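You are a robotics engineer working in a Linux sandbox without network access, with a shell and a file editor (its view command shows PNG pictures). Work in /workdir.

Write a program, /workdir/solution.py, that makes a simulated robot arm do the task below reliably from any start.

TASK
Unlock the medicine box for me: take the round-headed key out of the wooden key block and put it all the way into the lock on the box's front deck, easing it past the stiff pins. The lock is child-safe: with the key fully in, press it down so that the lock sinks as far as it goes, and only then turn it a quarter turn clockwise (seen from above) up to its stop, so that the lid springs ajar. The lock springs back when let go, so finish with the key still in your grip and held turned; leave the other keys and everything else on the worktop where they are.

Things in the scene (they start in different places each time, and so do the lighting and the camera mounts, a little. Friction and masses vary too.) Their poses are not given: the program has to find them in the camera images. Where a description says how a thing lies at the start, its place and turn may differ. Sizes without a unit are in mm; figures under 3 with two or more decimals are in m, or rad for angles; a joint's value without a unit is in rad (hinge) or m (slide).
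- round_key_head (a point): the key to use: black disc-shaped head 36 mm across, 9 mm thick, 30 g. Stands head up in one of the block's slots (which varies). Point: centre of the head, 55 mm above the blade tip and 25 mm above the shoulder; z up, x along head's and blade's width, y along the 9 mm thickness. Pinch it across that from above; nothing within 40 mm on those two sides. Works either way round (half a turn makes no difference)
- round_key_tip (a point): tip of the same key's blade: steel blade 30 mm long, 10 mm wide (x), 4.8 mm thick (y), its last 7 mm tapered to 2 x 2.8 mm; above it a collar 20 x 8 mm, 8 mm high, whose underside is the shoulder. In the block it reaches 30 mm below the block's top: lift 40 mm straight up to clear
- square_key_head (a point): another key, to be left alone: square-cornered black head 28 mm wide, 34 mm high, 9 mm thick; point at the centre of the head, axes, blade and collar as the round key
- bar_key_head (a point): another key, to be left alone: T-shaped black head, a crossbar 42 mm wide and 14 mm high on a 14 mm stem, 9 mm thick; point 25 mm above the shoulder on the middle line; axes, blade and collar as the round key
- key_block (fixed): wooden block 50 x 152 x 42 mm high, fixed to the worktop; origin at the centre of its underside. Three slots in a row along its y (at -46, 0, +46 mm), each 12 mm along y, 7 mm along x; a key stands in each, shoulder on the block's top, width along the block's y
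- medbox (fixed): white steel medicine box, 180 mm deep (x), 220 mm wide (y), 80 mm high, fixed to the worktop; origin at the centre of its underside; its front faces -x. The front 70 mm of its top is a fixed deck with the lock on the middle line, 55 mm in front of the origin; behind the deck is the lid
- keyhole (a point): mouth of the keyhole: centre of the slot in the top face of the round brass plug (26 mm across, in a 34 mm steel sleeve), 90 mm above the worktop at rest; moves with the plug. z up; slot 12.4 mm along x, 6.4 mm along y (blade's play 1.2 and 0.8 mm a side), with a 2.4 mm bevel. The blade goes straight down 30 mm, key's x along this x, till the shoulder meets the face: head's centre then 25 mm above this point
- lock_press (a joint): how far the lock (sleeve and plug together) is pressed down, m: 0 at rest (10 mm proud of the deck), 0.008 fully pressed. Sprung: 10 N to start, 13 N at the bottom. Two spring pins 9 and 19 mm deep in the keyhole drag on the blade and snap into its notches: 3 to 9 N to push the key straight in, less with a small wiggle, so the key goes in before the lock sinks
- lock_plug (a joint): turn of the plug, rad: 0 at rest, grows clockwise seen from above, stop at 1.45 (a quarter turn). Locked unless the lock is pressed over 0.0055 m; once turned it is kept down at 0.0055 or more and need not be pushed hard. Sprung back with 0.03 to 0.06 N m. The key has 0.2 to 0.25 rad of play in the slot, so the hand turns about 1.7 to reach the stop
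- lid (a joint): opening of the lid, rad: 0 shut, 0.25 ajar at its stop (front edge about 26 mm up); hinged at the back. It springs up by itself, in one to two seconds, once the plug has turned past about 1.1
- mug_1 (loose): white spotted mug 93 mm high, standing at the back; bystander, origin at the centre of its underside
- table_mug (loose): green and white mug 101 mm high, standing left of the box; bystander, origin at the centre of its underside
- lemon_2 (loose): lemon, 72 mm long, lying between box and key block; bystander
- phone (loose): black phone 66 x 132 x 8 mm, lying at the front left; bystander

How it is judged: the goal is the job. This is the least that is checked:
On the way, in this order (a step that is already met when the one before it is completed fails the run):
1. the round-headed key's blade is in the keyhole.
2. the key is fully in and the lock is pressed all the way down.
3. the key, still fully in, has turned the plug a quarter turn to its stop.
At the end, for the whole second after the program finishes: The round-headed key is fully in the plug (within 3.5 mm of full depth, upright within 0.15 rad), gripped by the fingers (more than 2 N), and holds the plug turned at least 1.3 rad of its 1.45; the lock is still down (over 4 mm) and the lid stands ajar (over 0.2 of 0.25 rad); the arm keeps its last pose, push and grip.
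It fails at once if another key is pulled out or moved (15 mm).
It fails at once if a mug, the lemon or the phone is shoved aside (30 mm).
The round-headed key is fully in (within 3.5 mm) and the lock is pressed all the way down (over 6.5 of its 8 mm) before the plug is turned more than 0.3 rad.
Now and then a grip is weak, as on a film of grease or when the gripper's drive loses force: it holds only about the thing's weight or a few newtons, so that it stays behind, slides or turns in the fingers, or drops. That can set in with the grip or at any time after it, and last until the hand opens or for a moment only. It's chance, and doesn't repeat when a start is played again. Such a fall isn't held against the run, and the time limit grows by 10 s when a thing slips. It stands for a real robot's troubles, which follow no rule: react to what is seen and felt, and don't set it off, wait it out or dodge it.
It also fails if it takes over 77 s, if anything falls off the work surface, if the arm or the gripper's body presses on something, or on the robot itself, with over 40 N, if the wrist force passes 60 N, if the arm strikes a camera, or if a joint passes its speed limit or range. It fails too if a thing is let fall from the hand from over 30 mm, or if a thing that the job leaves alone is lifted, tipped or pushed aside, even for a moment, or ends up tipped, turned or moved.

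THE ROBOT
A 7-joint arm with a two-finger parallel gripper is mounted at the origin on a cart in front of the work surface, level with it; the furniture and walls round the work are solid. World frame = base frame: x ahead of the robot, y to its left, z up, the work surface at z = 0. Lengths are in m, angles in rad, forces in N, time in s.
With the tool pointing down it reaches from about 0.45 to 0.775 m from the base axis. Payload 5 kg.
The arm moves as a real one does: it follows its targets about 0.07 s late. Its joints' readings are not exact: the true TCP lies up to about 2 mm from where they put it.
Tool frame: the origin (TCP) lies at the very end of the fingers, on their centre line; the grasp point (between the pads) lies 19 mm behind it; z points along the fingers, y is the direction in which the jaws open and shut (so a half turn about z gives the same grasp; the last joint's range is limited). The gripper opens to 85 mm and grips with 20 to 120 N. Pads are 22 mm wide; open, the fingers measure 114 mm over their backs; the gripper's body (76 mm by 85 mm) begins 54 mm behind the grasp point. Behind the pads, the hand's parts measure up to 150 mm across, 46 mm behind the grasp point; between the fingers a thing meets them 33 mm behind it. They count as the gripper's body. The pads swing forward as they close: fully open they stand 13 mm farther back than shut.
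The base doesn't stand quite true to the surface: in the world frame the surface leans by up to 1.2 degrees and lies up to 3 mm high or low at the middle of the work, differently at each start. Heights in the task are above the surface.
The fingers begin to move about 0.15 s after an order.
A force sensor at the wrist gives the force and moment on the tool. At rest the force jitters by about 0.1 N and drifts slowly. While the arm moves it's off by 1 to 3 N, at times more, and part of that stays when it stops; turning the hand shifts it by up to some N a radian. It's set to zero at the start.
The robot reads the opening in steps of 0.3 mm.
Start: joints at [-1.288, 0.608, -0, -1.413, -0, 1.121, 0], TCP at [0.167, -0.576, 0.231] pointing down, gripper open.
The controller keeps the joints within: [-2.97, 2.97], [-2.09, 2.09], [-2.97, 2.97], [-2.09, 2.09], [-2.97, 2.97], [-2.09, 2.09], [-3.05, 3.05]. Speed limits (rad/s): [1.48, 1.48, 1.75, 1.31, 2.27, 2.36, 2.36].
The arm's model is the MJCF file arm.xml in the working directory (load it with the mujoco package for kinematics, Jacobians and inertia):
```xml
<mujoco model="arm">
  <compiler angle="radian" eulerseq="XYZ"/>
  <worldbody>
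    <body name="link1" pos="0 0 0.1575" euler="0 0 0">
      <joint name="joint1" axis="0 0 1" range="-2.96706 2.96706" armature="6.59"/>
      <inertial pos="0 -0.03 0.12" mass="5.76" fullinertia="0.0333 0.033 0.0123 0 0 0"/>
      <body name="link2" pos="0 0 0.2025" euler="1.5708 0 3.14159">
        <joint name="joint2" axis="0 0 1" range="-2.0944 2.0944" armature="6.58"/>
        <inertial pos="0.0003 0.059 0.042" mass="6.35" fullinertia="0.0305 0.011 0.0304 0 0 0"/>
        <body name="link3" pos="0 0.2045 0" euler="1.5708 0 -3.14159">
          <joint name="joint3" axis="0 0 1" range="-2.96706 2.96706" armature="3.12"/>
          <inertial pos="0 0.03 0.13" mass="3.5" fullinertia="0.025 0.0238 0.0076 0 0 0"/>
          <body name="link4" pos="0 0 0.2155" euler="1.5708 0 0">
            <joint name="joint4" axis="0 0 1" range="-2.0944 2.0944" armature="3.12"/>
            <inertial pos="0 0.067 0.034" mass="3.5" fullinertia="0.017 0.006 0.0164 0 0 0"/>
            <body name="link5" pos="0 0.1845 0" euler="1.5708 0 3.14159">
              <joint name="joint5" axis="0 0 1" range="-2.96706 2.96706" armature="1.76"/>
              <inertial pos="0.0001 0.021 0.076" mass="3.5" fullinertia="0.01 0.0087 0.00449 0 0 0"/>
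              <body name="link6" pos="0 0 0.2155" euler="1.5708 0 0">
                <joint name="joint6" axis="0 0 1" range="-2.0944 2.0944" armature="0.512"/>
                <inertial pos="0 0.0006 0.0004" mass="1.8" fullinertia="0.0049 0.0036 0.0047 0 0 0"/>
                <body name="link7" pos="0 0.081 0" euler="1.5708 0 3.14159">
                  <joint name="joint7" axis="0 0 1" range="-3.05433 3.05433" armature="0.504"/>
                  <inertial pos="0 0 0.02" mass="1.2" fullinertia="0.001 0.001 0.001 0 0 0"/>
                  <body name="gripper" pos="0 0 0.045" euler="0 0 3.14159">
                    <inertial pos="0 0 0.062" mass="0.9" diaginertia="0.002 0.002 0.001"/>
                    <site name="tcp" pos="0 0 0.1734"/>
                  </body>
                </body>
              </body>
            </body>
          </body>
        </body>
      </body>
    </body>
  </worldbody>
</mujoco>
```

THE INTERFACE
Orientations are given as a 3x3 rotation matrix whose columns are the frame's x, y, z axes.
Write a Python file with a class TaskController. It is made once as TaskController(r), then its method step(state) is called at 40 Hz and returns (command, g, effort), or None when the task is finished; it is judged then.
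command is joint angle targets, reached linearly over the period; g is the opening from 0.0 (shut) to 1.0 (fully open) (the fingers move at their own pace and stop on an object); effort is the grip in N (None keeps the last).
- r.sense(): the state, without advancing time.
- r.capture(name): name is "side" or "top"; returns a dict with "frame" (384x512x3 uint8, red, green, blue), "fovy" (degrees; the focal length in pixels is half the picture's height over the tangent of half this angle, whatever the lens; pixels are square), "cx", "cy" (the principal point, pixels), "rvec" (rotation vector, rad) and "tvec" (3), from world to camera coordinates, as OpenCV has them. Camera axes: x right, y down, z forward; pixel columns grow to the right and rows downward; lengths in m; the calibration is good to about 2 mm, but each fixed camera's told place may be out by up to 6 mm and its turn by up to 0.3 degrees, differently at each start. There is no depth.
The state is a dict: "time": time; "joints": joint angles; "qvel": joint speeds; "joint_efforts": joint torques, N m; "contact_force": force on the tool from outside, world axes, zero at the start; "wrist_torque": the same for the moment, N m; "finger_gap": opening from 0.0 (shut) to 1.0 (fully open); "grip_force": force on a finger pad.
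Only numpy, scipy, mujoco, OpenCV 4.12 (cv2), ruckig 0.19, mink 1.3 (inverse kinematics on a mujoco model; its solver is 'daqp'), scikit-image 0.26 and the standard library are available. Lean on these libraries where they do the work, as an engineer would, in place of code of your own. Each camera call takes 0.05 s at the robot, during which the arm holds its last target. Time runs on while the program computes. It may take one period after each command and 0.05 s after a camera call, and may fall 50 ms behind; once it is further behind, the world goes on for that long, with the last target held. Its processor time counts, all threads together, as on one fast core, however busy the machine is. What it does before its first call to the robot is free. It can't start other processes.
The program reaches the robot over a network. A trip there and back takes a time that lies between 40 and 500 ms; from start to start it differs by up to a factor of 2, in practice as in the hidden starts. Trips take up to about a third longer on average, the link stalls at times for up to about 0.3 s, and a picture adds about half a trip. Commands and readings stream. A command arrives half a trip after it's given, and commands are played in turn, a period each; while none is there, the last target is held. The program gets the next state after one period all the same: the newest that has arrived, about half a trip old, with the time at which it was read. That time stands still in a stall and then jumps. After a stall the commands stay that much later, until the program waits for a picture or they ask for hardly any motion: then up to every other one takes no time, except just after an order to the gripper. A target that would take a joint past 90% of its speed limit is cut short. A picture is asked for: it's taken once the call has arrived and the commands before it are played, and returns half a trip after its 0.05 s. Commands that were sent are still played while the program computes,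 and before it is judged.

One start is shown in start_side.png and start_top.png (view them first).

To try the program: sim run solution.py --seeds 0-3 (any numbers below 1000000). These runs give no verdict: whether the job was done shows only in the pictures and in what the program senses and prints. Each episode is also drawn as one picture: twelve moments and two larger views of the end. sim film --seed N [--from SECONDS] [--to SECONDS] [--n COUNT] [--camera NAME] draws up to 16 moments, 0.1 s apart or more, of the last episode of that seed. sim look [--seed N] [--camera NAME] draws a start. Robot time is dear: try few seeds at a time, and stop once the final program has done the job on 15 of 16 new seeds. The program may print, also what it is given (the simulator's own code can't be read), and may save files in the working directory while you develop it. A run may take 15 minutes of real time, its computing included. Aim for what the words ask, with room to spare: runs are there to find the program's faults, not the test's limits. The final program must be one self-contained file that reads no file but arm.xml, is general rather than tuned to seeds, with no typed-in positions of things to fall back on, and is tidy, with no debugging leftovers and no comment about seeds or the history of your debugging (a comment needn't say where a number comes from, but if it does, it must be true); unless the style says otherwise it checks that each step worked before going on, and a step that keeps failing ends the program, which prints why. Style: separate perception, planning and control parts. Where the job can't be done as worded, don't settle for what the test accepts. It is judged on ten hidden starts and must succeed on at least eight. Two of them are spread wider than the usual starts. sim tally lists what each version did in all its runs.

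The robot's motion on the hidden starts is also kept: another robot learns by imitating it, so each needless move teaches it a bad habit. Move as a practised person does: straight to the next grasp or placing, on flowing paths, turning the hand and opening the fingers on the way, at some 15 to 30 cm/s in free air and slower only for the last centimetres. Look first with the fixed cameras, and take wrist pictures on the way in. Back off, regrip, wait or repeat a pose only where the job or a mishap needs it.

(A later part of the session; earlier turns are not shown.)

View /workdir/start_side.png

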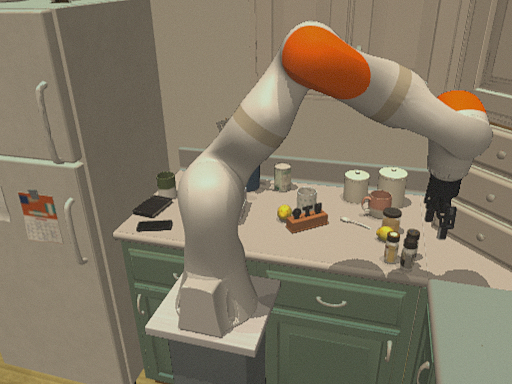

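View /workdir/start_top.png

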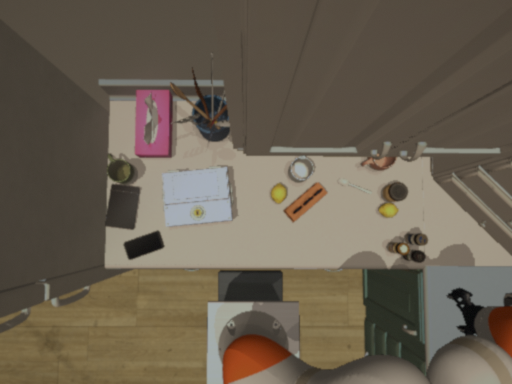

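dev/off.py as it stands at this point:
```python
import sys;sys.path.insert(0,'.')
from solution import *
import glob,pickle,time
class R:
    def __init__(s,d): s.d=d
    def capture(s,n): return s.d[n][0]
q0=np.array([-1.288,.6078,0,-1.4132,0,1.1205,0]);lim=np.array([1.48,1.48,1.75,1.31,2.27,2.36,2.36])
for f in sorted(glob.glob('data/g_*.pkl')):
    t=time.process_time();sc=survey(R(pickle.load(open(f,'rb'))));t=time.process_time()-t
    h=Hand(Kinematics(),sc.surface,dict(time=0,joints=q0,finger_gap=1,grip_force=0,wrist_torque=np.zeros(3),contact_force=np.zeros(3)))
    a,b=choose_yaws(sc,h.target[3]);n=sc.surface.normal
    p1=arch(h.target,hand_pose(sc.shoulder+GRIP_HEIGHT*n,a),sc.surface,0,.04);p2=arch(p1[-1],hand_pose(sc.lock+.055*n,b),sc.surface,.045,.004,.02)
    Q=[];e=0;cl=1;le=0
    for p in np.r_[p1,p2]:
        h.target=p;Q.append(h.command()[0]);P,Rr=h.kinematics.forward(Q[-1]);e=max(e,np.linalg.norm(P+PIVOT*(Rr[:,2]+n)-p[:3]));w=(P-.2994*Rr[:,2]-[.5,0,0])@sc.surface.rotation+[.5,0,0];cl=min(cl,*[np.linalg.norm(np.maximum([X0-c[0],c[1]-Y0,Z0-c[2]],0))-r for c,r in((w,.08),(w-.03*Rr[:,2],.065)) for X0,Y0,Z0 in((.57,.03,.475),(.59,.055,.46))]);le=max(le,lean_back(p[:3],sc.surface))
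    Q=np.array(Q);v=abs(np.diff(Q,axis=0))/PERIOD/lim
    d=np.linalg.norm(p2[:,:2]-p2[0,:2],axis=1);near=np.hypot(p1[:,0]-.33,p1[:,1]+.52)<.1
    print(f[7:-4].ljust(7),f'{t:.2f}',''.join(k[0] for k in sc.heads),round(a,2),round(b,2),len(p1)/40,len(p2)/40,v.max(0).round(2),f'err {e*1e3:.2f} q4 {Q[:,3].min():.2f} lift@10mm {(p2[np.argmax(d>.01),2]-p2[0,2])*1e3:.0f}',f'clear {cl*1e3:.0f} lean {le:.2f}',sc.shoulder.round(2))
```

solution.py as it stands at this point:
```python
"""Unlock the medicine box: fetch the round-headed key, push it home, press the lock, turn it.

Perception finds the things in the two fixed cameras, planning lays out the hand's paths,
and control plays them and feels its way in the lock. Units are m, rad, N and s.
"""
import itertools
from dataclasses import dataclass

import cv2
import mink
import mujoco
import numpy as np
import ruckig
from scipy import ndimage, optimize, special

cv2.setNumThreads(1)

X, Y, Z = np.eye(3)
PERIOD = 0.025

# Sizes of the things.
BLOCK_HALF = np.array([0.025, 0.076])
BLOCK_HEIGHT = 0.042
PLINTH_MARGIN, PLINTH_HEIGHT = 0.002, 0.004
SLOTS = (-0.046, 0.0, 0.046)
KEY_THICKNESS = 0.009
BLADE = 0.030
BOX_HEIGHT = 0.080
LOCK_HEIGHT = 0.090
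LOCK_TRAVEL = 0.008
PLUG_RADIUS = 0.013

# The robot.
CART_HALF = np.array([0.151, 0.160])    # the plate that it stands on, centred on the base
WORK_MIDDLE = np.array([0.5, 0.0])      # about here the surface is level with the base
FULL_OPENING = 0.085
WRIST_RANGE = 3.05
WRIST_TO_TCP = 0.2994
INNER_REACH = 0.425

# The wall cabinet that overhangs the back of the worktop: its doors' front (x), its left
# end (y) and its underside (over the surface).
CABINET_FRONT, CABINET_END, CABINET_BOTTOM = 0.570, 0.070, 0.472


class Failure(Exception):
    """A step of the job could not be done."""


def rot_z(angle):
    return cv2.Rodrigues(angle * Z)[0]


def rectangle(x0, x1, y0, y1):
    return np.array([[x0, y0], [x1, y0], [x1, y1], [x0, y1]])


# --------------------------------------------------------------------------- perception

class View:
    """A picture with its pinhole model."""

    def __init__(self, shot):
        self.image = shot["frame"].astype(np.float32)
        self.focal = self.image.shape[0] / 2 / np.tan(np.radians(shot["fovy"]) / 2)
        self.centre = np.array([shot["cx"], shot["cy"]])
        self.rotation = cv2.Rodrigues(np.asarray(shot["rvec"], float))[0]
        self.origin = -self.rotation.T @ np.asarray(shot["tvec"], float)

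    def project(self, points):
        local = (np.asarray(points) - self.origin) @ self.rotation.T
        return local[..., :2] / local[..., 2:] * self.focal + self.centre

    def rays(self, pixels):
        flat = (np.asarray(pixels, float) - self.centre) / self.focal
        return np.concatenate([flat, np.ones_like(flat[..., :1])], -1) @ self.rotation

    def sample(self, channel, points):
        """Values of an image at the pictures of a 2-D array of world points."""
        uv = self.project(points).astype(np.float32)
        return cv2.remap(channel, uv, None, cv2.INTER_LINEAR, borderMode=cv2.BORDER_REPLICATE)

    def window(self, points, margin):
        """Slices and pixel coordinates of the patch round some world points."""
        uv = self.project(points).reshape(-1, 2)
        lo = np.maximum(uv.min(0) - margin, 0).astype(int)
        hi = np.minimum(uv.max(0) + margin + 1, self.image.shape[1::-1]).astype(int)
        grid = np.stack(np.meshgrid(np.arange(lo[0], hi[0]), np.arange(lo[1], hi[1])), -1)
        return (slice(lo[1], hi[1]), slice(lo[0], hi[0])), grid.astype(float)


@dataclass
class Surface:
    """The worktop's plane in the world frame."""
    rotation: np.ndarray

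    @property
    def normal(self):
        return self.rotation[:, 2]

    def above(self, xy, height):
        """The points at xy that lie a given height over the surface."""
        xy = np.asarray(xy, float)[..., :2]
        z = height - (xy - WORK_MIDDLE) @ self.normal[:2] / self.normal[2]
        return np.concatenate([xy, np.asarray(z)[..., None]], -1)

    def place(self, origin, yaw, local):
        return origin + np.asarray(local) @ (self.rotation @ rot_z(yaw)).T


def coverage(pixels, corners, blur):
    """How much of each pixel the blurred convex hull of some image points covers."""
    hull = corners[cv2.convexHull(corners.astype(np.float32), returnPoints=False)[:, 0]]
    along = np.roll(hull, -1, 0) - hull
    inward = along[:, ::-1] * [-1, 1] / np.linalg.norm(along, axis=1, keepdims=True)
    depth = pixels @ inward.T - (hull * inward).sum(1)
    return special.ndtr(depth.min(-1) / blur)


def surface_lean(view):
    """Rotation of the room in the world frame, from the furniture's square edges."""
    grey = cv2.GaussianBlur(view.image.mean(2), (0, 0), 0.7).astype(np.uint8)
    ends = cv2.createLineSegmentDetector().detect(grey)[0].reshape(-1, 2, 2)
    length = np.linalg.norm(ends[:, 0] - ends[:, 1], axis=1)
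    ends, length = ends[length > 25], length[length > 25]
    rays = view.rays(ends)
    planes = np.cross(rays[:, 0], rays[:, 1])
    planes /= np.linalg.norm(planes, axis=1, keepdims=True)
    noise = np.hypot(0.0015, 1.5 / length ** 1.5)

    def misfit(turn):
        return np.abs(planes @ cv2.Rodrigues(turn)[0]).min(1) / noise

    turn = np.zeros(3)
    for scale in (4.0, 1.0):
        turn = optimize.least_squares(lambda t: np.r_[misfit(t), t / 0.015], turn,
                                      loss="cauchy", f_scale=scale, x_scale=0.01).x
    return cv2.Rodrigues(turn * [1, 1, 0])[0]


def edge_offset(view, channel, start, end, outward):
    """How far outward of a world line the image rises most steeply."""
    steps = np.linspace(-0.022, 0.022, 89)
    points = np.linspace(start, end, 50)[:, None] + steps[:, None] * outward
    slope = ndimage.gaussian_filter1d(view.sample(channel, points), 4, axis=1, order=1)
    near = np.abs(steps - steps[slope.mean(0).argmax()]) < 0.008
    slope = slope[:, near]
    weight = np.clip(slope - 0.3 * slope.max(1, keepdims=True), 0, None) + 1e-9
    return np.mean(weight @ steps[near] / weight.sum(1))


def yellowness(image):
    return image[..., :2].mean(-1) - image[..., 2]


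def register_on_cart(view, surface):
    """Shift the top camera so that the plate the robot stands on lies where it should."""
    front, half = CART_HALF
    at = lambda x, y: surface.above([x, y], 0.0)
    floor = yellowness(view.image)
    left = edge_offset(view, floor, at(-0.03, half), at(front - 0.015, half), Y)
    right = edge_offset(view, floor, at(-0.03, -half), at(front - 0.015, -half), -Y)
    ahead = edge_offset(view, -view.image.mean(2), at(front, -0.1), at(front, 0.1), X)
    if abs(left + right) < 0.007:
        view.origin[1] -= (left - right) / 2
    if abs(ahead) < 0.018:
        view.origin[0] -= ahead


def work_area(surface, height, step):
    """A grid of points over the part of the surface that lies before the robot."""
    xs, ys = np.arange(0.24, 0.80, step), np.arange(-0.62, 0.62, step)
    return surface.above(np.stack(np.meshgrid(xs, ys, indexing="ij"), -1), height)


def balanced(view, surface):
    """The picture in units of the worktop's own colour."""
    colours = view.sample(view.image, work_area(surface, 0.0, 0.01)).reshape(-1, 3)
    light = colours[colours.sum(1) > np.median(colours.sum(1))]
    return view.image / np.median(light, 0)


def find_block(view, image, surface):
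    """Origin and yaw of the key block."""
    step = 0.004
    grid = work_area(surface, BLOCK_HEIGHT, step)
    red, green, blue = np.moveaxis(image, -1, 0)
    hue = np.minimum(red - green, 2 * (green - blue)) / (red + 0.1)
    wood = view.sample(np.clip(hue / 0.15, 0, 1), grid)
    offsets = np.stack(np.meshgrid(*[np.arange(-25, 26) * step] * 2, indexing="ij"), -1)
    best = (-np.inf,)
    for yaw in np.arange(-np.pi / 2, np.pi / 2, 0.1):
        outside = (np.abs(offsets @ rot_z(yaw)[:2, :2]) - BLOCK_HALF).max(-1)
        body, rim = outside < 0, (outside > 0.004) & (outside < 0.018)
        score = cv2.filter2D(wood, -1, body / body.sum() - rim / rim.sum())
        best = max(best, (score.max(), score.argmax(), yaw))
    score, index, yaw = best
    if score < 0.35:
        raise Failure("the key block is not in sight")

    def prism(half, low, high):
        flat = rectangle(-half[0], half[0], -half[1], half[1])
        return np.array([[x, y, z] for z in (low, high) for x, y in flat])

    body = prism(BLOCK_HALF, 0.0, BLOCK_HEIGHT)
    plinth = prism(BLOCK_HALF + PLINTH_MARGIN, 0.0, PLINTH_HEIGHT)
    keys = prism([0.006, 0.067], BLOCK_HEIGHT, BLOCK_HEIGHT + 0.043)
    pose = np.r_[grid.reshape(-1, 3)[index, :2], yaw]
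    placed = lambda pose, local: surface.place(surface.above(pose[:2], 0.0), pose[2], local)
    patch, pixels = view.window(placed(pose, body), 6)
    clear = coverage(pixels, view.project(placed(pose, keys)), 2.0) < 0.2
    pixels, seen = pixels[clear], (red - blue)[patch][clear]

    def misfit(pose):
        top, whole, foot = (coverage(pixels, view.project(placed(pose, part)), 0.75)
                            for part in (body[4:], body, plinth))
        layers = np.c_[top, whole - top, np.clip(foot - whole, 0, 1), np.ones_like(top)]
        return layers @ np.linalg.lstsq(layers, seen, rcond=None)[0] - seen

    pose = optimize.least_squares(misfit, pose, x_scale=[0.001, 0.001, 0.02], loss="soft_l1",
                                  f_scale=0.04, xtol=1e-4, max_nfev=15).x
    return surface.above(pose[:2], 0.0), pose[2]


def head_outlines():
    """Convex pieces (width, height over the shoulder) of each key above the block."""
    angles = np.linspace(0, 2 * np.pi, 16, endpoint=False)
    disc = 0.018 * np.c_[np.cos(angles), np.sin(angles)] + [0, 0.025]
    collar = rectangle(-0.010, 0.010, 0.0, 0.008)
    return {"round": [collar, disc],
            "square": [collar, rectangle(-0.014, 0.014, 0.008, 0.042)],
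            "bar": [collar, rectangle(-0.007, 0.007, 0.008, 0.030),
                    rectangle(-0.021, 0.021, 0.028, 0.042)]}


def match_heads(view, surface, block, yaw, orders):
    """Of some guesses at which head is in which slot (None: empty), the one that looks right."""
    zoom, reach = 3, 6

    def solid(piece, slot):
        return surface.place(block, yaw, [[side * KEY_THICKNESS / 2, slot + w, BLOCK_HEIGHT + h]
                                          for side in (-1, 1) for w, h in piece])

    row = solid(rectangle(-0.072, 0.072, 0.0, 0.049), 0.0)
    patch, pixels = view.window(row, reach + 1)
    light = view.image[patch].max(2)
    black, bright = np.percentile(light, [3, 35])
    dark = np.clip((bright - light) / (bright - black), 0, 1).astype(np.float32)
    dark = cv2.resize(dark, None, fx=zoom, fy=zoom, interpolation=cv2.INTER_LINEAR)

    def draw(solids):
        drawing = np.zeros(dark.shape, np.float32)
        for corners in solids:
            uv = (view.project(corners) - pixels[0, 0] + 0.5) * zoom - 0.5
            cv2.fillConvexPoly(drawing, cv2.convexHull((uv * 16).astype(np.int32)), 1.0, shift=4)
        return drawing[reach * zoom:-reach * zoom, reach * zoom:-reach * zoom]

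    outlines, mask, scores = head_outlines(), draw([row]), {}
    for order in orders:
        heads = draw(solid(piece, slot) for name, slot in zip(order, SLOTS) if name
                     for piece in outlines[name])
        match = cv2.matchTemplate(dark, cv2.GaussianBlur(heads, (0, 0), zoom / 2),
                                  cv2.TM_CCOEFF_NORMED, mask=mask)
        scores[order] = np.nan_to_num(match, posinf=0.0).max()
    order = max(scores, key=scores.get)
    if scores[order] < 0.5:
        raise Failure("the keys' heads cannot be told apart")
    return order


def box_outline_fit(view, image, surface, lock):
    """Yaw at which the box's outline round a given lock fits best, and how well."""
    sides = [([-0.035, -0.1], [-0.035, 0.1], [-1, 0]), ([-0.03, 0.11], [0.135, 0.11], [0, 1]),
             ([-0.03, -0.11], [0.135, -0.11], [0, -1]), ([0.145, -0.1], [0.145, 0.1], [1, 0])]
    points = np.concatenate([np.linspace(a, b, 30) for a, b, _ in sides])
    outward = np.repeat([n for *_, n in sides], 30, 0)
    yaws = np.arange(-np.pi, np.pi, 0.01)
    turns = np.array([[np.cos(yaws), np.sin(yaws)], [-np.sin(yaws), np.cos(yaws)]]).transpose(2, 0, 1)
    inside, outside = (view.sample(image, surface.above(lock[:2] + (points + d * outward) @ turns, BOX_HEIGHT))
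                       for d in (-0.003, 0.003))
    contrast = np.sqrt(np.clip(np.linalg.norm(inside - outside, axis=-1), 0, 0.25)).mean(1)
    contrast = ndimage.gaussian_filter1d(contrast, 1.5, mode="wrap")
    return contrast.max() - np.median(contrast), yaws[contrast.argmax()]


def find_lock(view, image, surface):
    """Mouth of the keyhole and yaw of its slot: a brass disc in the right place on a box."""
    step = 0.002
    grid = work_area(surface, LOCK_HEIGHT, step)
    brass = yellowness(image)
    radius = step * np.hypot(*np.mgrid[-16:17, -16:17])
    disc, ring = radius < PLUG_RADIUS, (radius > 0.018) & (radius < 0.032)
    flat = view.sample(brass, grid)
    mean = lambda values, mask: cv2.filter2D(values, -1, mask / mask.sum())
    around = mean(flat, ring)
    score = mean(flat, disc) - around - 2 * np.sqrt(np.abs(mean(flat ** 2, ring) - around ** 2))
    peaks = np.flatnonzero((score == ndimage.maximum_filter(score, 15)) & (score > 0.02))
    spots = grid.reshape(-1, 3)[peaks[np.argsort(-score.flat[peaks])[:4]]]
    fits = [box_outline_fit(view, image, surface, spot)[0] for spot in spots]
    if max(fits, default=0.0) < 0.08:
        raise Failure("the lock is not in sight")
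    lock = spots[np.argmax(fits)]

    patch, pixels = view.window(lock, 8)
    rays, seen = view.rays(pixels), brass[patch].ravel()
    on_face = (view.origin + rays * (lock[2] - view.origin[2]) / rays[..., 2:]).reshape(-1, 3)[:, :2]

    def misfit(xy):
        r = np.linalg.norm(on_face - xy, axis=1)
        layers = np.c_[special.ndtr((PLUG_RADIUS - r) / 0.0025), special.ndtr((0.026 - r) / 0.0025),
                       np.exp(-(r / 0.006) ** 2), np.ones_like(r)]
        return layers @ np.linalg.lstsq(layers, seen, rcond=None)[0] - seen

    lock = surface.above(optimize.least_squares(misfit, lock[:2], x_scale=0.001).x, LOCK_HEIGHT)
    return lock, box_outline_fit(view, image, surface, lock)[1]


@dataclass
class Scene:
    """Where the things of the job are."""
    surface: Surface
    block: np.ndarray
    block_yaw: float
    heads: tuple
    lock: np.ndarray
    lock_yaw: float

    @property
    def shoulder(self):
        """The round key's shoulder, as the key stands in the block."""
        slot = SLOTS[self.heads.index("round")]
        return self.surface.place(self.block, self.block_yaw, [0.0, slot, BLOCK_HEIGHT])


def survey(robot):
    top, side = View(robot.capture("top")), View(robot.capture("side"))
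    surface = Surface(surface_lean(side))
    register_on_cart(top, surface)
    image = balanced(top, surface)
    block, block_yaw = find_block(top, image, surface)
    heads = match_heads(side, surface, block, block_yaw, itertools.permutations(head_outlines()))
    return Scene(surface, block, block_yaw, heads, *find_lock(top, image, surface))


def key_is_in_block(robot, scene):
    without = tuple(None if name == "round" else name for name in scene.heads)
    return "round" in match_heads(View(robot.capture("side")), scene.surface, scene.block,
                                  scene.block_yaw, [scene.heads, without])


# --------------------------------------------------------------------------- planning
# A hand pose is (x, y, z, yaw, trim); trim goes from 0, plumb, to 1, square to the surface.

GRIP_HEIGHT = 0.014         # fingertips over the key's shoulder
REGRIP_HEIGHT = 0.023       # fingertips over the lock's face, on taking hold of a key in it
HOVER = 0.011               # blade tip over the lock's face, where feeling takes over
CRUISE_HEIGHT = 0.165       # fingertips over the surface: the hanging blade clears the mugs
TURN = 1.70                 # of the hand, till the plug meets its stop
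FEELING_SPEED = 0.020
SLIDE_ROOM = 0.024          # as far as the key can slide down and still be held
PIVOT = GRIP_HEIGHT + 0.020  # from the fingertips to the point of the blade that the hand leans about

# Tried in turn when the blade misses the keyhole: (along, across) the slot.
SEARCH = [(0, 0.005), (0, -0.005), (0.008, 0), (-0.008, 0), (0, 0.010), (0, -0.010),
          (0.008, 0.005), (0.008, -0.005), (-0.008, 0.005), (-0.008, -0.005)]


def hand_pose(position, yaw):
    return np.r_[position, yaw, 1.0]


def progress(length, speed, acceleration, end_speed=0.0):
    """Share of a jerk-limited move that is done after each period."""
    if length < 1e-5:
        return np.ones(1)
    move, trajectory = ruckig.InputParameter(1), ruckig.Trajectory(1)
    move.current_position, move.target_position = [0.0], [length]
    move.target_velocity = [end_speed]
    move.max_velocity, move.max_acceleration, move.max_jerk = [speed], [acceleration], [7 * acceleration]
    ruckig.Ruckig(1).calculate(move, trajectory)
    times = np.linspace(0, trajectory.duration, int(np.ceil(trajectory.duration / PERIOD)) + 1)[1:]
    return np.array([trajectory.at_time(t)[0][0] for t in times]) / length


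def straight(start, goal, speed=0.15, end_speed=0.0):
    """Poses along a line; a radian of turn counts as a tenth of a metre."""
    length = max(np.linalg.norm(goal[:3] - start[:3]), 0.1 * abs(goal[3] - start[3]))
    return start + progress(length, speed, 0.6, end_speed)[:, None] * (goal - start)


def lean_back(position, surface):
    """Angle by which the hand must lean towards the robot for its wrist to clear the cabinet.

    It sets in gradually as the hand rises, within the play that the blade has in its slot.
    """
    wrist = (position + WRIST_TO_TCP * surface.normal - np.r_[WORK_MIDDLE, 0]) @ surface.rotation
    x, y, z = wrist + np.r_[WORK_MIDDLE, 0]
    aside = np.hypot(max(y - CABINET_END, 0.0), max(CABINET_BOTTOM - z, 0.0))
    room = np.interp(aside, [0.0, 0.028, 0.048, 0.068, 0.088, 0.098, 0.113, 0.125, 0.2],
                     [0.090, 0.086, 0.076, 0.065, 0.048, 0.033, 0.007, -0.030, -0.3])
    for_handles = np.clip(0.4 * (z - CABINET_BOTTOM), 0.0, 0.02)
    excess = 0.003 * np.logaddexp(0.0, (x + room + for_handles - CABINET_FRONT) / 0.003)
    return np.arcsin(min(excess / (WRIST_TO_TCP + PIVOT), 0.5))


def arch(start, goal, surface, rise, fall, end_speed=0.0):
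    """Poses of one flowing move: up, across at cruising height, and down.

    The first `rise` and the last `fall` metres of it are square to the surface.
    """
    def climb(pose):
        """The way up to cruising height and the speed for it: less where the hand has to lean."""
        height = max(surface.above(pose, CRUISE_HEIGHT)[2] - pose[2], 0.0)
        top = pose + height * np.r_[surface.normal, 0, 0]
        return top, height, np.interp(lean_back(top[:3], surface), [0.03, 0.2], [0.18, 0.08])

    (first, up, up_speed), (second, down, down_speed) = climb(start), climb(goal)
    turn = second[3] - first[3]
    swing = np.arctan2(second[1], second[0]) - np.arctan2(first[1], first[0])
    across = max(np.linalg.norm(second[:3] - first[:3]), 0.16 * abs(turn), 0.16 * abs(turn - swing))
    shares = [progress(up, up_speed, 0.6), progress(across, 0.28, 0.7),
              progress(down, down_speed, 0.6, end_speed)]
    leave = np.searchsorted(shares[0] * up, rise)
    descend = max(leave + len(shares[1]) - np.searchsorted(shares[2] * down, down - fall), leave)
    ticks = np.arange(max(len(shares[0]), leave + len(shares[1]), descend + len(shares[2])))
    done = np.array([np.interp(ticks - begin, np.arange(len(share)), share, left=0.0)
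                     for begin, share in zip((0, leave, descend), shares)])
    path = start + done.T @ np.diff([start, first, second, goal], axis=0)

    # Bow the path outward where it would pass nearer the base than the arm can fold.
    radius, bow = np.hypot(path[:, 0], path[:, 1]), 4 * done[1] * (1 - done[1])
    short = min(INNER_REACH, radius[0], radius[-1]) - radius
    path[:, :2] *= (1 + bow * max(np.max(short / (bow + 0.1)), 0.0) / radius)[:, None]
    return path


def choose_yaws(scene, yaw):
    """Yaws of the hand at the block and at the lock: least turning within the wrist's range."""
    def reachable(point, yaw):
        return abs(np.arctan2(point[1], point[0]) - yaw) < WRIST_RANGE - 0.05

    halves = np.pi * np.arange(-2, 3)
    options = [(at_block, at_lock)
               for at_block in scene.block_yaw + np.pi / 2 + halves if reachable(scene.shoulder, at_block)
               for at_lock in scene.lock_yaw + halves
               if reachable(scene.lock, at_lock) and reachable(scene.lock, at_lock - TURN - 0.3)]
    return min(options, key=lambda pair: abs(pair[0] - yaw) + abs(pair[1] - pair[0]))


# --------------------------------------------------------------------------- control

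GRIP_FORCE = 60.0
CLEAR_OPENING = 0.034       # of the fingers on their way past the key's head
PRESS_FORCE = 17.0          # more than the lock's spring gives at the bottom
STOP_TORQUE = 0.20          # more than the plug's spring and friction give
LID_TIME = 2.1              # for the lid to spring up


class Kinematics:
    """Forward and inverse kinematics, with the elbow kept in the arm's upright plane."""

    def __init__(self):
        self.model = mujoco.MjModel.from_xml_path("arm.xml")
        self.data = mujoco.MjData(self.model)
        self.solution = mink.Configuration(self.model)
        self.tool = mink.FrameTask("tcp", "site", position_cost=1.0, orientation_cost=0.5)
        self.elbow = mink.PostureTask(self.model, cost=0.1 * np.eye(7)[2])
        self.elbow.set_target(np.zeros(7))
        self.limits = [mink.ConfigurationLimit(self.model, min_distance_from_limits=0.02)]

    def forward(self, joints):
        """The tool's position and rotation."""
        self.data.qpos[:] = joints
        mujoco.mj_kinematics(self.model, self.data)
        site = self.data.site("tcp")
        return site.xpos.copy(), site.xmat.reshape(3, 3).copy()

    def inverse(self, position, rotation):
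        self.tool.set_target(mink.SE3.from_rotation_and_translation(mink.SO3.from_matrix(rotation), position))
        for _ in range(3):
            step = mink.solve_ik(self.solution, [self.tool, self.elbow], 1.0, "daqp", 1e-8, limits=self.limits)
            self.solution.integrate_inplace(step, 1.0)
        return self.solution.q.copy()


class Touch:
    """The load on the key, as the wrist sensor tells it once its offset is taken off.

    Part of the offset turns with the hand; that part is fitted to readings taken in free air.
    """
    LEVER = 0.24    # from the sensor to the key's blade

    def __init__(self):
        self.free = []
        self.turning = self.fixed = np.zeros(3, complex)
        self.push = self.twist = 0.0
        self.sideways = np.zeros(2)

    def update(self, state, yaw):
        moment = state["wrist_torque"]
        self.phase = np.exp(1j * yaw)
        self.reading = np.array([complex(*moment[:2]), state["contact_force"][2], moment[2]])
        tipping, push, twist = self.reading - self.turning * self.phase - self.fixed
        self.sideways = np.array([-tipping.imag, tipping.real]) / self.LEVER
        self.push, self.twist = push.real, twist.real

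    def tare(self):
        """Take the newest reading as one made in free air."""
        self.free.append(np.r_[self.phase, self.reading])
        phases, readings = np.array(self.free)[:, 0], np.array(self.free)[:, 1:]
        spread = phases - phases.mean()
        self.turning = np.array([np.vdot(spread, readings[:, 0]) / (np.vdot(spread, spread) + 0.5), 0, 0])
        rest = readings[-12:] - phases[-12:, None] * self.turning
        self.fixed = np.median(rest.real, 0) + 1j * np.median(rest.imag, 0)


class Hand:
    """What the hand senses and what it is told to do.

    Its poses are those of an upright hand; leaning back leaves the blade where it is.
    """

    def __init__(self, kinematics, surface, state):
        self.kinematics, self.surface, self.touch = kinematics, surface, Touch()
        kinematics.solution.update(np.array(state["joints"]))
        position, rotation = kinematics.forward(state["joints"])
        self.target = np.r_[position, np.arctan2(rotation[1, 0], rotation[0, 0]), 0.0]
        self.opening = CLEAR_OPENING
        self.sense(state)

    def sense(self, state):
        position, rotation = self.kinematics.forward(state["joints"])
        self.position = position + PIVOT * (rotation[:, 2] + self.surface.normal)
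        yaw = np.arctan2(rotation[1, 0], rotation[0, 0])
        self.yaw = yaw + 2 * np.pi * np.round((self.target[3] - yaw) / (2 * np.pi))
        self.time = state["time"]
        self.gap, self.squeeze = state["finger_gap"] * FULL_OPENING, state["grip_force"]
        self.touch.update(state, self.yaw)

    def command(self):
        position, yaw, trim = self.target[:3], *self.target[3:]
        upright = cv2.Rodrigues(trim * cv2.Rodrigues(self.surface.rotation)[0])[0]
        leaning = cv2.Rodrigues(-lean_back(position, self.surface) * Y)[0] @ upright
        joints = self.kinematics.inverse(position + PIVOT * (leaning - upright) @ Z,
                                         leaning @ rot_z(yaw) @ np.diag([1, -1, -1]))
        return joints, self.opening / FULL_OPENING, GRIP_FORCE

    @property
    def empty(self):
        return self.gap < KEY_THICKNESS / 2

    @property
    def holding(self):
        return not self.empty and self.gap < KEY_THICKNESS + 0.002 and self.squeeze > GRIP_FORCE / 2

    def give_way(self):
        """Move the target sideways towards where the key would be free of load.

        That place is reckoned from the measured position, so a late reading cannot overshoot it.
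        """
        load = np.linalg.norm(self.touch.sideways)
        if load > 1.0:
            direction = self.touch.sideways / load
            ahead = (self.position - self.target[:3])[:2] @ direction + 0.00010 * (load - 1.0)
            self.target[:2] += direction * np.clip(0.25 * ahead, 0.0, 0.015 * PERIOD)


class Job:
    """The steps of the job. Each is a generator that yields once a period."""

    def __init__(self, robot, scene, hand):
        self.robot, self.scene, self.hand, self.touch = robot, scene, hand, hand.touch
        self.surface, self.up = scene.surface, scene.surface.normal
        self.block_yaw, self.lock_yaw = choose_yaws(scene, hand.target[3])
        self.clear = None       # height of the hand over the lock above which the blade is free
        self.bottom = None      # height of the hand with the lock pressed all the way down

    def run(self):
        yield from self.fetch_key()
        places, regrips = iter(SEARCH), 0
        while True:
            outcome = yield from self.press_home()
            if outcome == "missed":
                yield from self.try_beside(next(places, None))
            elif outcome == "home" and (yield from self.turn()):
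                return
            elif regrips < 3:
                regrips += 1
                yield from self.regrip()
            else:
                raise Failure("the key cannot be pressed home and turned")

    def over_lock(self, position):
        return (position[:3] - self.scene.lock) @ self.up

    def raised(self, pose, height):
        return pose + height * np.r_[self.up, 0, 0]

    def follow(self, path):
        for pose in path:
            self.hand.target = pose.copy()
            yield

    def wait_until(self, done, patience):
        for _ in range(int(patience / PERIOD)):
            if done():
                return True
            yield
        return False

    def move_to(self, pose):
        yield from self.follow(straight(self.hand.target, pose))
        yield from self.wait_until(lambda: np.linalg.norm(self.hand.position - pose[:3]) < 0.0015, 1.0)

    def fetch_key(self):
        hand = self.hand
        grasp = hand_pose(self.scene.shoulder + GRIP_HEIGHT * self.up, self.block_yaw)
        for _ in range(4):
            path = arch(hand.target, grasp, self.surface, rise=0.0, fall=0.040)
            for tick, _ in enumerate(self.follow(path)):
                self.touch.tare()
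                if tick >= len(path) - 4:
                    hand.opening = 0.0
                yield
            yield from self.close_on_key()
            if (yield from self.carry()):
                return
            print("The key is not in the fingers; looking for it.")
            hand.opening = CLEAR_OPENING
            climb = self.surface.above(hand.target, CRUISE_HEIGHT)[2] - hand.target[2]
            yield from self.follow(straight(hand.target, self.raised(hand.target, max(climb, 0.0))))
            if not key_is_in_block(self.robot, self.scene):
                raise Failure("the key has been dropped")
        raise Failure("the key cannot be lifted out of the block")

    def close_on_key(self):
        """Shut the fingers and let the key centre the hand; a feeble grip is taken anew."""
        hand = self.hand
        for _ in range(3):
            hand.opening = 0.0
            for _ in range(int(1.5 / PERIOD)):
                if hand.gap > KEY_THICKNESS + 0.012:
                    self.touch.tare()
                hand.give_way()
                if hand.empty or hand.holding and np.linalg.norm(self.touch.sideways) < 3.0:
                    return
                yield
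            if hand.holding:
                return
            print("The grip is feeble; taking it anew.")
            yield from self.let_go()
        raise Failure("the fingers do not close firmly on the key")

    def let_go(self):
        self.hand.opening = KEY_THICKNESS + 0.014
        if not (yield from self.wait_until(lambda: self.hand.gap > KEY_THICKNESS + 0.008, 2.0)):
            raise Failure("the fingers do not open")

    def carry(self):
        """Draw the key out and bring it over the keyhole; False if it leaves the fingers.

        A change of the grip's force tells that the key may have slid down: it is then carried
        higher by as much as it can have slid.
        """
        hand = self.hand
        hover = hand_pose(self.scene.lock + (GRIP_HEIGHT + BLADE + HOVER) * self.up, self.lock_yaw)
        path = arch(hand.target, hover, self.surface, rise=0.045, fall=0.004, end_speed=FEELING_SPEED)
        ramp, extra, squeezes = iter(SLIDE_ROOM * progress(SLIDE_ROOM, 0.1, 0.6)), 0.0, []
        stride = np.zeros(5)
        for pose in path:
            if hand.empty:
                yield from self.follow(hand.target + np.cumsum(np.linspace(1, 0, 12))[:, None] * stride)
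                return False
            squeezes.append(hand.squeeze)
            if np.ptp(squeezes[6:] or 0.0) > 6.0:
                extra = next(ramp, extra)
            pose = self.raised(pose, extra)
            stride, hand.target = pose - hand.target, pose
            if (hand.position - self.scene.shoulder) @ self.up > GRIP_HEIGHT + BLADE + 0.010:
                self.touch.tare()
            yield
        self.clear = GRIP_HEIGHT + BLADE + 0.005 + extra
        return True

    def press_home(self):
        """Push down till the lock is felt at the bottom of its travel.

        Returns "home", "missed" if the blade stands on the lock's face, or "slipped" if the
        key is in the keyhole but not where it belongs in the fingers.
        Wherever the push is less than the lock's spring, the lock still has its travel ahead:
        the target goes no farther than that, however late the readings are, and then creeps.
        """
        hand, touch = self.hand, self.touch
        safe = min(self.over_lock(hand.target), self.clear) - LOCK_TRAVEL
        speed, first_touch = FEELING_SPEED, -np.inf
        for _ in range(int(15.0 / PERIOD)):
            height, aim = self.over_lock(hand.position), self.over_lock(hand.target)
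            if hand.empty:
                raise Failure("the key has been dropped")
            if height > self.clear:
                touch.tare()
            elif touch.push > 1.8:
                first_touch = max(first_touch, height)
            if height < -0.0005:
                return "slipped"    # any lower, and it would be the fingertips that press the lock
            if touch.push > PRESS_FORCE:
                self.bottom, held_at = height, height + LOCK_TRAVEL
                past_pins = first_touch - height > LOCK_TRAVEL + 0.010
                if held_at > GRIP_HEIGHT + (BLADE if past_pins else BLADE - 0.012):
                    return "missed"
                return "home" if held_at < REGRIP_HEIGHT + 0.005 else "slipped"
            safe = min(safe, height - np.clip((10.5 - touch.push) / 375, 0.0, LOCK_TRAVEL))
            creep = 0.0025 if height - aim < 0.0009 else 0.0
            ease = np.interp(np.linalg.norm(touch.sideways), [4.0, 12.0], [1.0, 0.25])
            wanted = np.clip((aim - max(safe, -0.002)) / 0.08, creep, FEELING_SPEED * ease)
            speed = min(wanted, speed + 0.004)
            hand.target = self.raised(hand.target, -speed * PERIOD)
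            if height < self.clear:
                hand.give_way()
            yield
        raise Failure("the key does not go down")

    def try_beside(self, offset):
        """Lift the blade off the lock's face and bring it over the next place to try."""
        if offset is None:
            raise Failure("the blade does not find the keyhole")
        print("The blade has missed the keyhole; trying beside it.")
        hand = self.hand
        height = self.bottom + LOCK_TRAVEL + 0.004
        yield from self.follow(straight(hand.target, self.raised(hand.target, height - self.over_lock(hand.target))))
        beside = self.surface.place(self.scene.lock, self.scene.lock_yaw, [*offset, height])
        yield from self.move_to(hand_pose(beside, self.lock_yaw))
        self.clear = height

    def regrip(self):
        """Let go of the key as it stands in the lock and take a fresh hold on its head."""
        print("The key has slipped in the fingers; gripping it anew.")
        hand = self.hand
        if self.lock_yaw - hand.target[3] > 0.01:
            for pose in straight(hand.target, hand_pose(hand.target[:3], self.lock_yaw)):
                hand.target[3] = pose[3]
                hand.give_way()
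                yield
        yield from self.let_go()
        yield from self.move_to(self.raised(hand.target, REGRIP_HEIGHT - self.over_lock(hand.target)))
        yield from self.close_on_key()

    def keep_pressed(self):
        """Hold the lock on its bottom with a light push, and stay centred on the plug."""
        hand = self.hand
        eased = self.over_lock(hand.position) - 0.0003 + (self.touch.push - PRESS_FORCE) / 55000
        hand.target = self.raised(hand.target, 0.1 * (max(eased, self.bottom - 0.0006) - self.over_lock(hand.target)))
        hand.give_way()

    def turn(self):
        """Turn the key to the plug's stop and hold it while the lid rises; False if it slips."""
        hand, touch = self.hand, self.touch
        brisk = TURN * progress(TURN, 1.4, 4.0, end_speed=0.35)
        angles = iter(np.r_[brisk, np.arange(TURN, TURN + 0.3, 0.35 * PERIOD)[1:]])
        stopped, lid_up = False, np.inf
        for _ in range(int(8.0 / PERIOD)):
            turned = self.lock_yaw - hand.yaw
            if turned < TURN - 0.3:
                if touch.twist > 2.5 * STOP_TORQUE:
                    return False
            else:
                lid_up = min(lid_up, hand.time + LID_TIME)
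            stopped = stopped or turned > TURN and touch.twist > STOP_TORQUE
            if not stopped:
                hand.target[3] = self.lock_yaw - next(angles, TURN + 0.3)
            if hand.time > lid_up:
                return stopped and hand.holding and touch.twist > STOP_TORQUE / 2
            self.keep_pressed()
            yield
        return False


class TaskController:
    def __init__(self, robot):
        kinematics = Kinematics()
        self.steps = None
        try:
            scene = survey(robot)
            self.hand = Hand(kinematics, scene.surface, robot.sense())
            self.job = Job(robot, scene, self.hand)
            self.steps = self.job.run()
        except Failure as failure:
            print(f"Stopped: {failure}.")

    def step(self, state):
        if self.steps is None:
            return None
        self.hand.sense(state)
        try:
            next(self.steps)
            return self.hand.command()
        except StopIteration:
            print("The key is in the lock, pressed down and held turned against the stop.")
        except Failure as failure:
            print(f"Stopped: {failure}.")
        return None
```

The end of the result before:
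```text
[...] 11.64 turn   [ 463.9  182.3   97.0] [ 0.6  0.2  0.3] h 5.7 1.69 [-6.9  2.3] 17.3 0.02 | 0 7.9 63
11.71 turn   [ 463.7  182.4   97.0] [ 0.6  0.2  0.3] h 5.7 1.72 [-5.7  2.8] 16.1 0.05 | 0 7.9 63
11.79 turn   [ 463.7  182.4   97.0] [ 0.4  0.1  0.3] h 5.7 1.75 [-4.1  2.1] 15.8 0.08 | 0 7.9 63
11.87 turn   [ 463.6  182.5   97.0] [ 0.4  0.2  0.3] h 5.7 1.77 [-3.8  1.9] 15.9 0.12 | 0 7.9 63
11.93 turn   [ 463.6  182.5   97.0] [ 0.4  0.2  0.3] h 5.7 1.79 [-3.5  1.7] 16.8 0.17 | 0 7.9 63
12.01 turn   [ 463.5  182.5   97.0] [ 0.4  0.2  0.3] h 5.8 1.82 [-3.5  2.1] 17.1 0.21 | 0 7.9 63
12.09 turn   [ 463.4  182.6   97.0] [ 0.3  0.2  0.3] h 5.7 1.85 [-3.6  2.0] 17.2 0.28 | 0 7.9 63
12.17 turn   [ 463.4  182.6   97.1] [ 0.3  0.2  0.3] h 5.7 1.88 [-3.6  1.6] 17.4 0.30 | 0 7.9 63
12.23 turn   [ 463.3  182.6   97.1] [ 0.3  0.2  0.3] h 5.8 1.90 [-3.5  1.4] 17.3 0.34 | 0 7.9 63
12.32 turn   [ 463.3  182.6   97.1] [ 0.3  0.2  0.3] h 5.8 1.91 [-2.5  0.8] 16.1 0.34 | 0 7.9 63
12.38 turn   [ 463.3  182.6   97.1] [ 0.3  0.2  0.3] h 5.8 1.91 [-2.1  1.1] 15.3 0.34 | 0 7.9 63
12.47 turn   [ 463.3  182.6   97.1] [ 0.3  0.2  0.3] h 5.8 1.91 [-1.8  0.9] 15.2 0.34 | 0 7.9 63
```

```bash
cd /workdir; cat > dev/ed.py <<'E'
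s=open('solution.py').read()
def rep(a,b):
    global s
    assert s.count(a)==1,(s.count(a),a); s=s.replace(a,b)
def between(a,b,new):
    global s
    i=s.index(a);j=s.index(b,i);s=s[:i]+new+s[j:]
def save(): open('solution.py','w').write(s)
E
python - <<'E'
exec(open('dev/ed.py').read())
rep("""    The first `rise` and the last `fall` metres of it are square to the surface.
""","""    It strays less than a centimetre sideways in the first `rise` metres up, and not at all
    in the last `fall` metres down.
""")
rep("leave = np.searchsorted(shares[0] * up, rise)","leave = max(np.searchsorted(shares[0] * up, rise) - np.searchsorted(shares[1] * across, 0.01), 0)")
rep("rise=0.045, fall=0.004","rise=LIFT, fall=0.004")
rep("""CRUISE_HEIGHT = 0.165 ""","""LIFT = 0.098                # takes the blade's tip well over the other keys' heads
CRUISE_HEIGHT = 0.165 """)
rep("""FEELING_SPEED = 0.020
""","""OVERTURN = 0.35             # how much farther the hand may turn in search of the stop
FEELING_SPEED = 0.020
""")
rep("at_lock - TURN - 0.3)","at_lock - TURN - OVERTURN)")
rep("STOP_TORQUE = 0.20          # more than the plug's spring and friction give","STOP_TORQUE = 0.12          # rise of the twist, over the spring's and friction's, at the stop\nJAM_TORQUE = 0.5")
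rep("0.00010 * (load - 1.0)","0.00015 * (load - 1.0)")
rep("self.bottom - 0.0006","self.bottom - 0.0009")
between("        angles = iter(np.r_[brisk","class TaskController",'''        angles = iter(np.r_[brisk, np.arange(TURN, TURN + OVERTURN, 0.35 * PERIOD)[1:]])
        running, stopped, lid_up = [], False, np.inf
        for _ in range(int(8.0 / PERIOD)):
            turned = self.lock_yaw - hand.yaw
            if turned < TURN - 0.1:
                if touch.twist > JAM_TORQUE:
                    return False
                running.append(touch.twist)
            resistance = touch.twist - np.median(running[-8:])
            stopped = stopped or turned > TURN and resistance > STOP_TORQUE
            if not stopped:
                hand.target[3] = self.lock_yaw - next(angles, TURN + OVERTURN)
            if turned > TURN - 0.3:
                lid_up = min(lid_up, hand.time + LID_TIME)
            if hand.time > lid_up:
                return stopped and hand.holding and resistance > STOP_TORQUE / 3
            self.keep_pressed()
            yield
        return False


''')
save()
s=open('dev/wrap.py').read()
s=s.replace("        def off(p","""        sq = np.array([l['grip_force'] for l in L if l['tag'] in ('carry', 'press_home', 'turn')]); tt = [l['time'] for l in L if l['tag'] in ('carry', 'press_home', 'turn')]
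        if len(sq) and sq.min() < 50: print('WEAK squeeze', round(sq.min()), 'from', tt[np.argmax(sq < 50)], 'ticks', (sq < 50).sum())
        def off(p""")
open('dev/wrap.py','w').write(s)
E
sed -i 's/sc.surface,.045,.004/sc.surface,LIFT,.004/' dev/off.py; python dev/off.py | cut -c1-170 | head -6
cat solution.py dev/wrap.py > dev/try.py; sim run dev/try.py --seeds 4-11 | grep -v drawn
```

```text
121596  0.47 rsb -1.66 -0.19 2.55 2.875 [0.43 0.24 0.   0.38 0.01 0.17 0.34] err 0.54 q4 -1.97 lift@10mm 99 clear 41 lean 0.00 [ 0.44 -0.25  0.04]
139740  0.44 sbr -1.72 -0.13 2.775 2.35 [0.41 0.26 0.   0.35 0.03 0.15 0.39] err 0.60 q4 -1.96 lift@10mm 99 clear 10 lean 0.01 [ 0.49 -0.21  0.04]
247696  0.47 rsb -1.61 -0.04 2.575 2.425 [0.44 0.25 0.   0.41 0.01 0.18 0.33] err 0.67 q4 -2.00 lift@10mm 99 clear 69 lean 0.00 [ 0.42 -0.22  0.04]
274014  0.41 bsr -1.77 -0.23 2.5 2.525 [0.44 0.25 0.   0.43 0.   0.19 0.39] err 0.34 q4 -2.02 lift@10mm 99 clear 55 lean 0.00 [ 0.4  -0.23  0.04]
327304  0.42 rbs -1.0 -0.07 3.1 2.9 [0.37 0.23 0.   0.33 0.16 0.37 0.16] err 0.34 q4 -1.99 lift@10mm 98 clear 10 lean 0.22 [ 0.56 -0.23  0.04]
345523  0.28 srb -1.27 0.15 2.65 2.55 [0.43 0.25 0.   0.4  0.   0.17 0.24] err 0.34 q4 -1.97 lift@10mm 99 clear 52 lean 0.00 [ 0.44 -0.21  0.04]
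seed 4: ran (14.71 s, 0.18 s of it while the program computed)
  peaks (forces smoothed over 0.04 s; joint_speed as a share of its limit): {'wrist_N': 22.84, 'joint_speed': 0.59}
  printed:
    The key is in the lock, pressed down and held turned against the stop.
    388334 fetch_key@0.5[1,0,0.02] close_on_key@2.9[2,13,0.01] carry@3.4[2,2,0.02] press_home@6.0[16,11,0.03] turn@9.5[24,8,0.25]
    block [ 0.436 -0.286  0.043] -0.16 lock [0.456 0.092 0.091] -0.21 grasp [ 1.5  0.  14. ] in [1.2 3.  4.7] end [-0.9  0.7  4.8] turn 1.80 tw 0.24 push 16.0 side [-1.7  0.6] gap 7.9 sq 64
seed 5: ran (14.93 s, 0.25 s of it while the program computed)
  peaks (forces smoothed over 0.04 s; joint_speed as a share of its limit): {'wrist_N': 26.23, 'joint_speed': 0.59}
  printed:
    The key is in the lock, pressed down and held turned against the stop.
    380654 fetch_key@0.6[3,2,0.02] close_on_key@2.8[1,10,0.01] carry@3.4[2,3,0.04] press_home@6.2[17,9,0.03] turn@9.6[27,7,0.15]
    block [ 0.335 -0.303  0.036] -0.19 lock [0.435 0.115 0.092] -0.1 grasp [ 1.7 -0.  14. ] in [-1.1  2.1  4.9] end [-0.1  3.4  5. ] turn 1.83 tw 0.12 push 15.6 side [-0.7  0.8] gap 7.9 sq 63
seed 6: ran (14.79 s, 0.18 s of it while the program computed)
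  peaks (forces smoothed over 0.04 s; joint_speed as a share of its limit): {'wrist_N': 26.62, 'joint_speed': 0.59}
  printed:
    The key is in the lock, pressed down and held turned against the stop.
    84623 fetch_key@0.5[2,1,0.02] close_on_key@2.5[1,0,0.02] carry@3.1[9,2,0.02] press_home@6.2[17,4,0.02] turn@9.4[28,8,0.41]
    block [ 0.383 -0.401  0.042] -0.11 lock [0.415 0.11  0.091] -0.04 grasp [-0.  0. 14.] in [-0.8  0.   6. ] end [ 0.  -1.2  5.9] turn 1.84 tw 0.38 push 16.4 side [-0.6 -1.1] gap 7.9 sq 62
seed 7: ran (18.17 s, 0.15 s of it while the program computed)
  peaks (forces smoothed over 0.04 s; joint_speed as a share of its limit): {'wrist_N': 26.61, 'joint_speed': 0.59}
  printed:
    The grip is feeble; taking it anew.
    The key is in the lock, pressed down and held turned against the stop.
    139740 fetch_key@0.6[1,2,0.02] close_on_key@3.3[2,7,0.02] let_go@4.8[1,0,0.02] close_on_key@5.2[1,0,0.01] carry@5.6[12,1,0.02] press_home@7.9[17,2,0.02] turn@12.8[28,8,0.27]
    WEAK squeeze 4 from 6.5167 ticks 169
    block [ 0.488 -0.206  0.039] -0.15 lock [0.443 0.095 0.091] -0.13 grasp [ 1.4  0.  14. ] in [0.1 0.4 1.8] end [2.2 1.3 1.9] turn 1.83 tw 0.26 push 16.6 side [-0.7 -1.5] gap 7.9 sq 66
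seed 8: ran (14.83 s, 0.15 s of it while the program computed)
  peaks (forces smoothed over 0.04 s; joint_speed as a share of its limit): {'wrist_N': 24.57, 'joint_speed': 0.59}
  printed:
    The key is in the lock, pressed down and held turned against the stop.
    345523 fetch_key@0.5[2,2,0.02] close_on_key@3.1[2,8,0.01] carry@4.0[3,2,0.01] press_home@6.6[14,5,0.02] turn@9.6[26,7,0.52]
    block [ 0.439 -0.208  0.044] 0.3 lock [0.439 0.156 0.09 ] 0.15 grasp [ 1.3  0.  14. ] in [0.1 1.1 7. ] end [0.9 1.8 7.1] turn 1.87 tw 0.50 push 15.6 side [-1.3  0.6] gap 7.9 sq 63
seed 9: ran (15.06 s, 0.17 s of it while the program computed)
  peaks (forces smoothed over 0.04 s; joint_speed as a share of its limit): {'wrist_N': 22.8, 'joint_speed': 0.59}
  printed:
    The key is in the lock, pressed down and held turned against the stop.
    420582 fetch_key@0.5[2,1,0.02] close_on_key@2.4[1,17,0.04] carry@3.0[2,1,0.03] press_home@6.6[17,4,0.02] turn@9.8[24,6,0.27]
    block [ 0.33  -0.381  0.047] -0.2 lock [0.47  0.252 0.089] -0.11 grasp [ 1.7  0.1 14. ] in [-0.2  1.6  4.4] end [-0.4  1.8  4.5] turn 1.77 tw 0.24 push 12.8 side [-0.6  0.2] gap 7.9 sq 63
seed 10: ran (15.4 s, 0.17 s of it while the program computed)
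  peaks (forces smoothed over 0.04 s; joint_speed as a share of its limit): {'wrist_N': 25.18, 'joint_speed': 0.59}
  printed:
    The key is in the lock, pressed down and held turned against the stop.
    247696 fetch_key@0.5[2,2,0.02] close_on_key@3.0[1,18,0.02] carry@3.8[1,2,0.04] press_home@6.2[16,12,0.03] turn@10.2[26,5,0.18]
    WEAK squeeze 5 from 3.8417 ticks 150
    block [ 0.418 -0.218  0.041] -0.04 lock [0.422 0.113 0.092] -0.04 grasp [ 1.9  0.  14. ] in [1.  2.7 1.1] end [1.2 1.  1.2] turn 1.81 tw 0.18 push 17.1 side [-1.8 -0.8] gap 7.9 sq 67
seed 11: ran (14.85 s, 0.13 s of it while the program computed)
  peaks (forces smoothed over 0.04 s; joint_speed as a share of its limit): {'wrist_N': 20.1, 'joint_speed': 0.59}
  printed:
    The key is in the lock, pressed down and held turned against the stop.
    274014 fetch_key@0.5[1,1,0.02] close_on_key@3.0[1,12,0.02] carry@3.6[1,2,0.02] press_home@6.2[16,7,0.02] turn@9.4[21,7,0.26]
    block [ 0.4   -0.231  0.043] -0.2 lock [0.446 0.122 0.089] -0.23 grasp [ 1.9 -0.  14. ] in [1.8 0.7 5.5] end [2.6 2.  5.3] turn 1.81 tw 0.25 push 15.6 side [-1.1 -0.1] gap 7.7 sq 63
8 run
```

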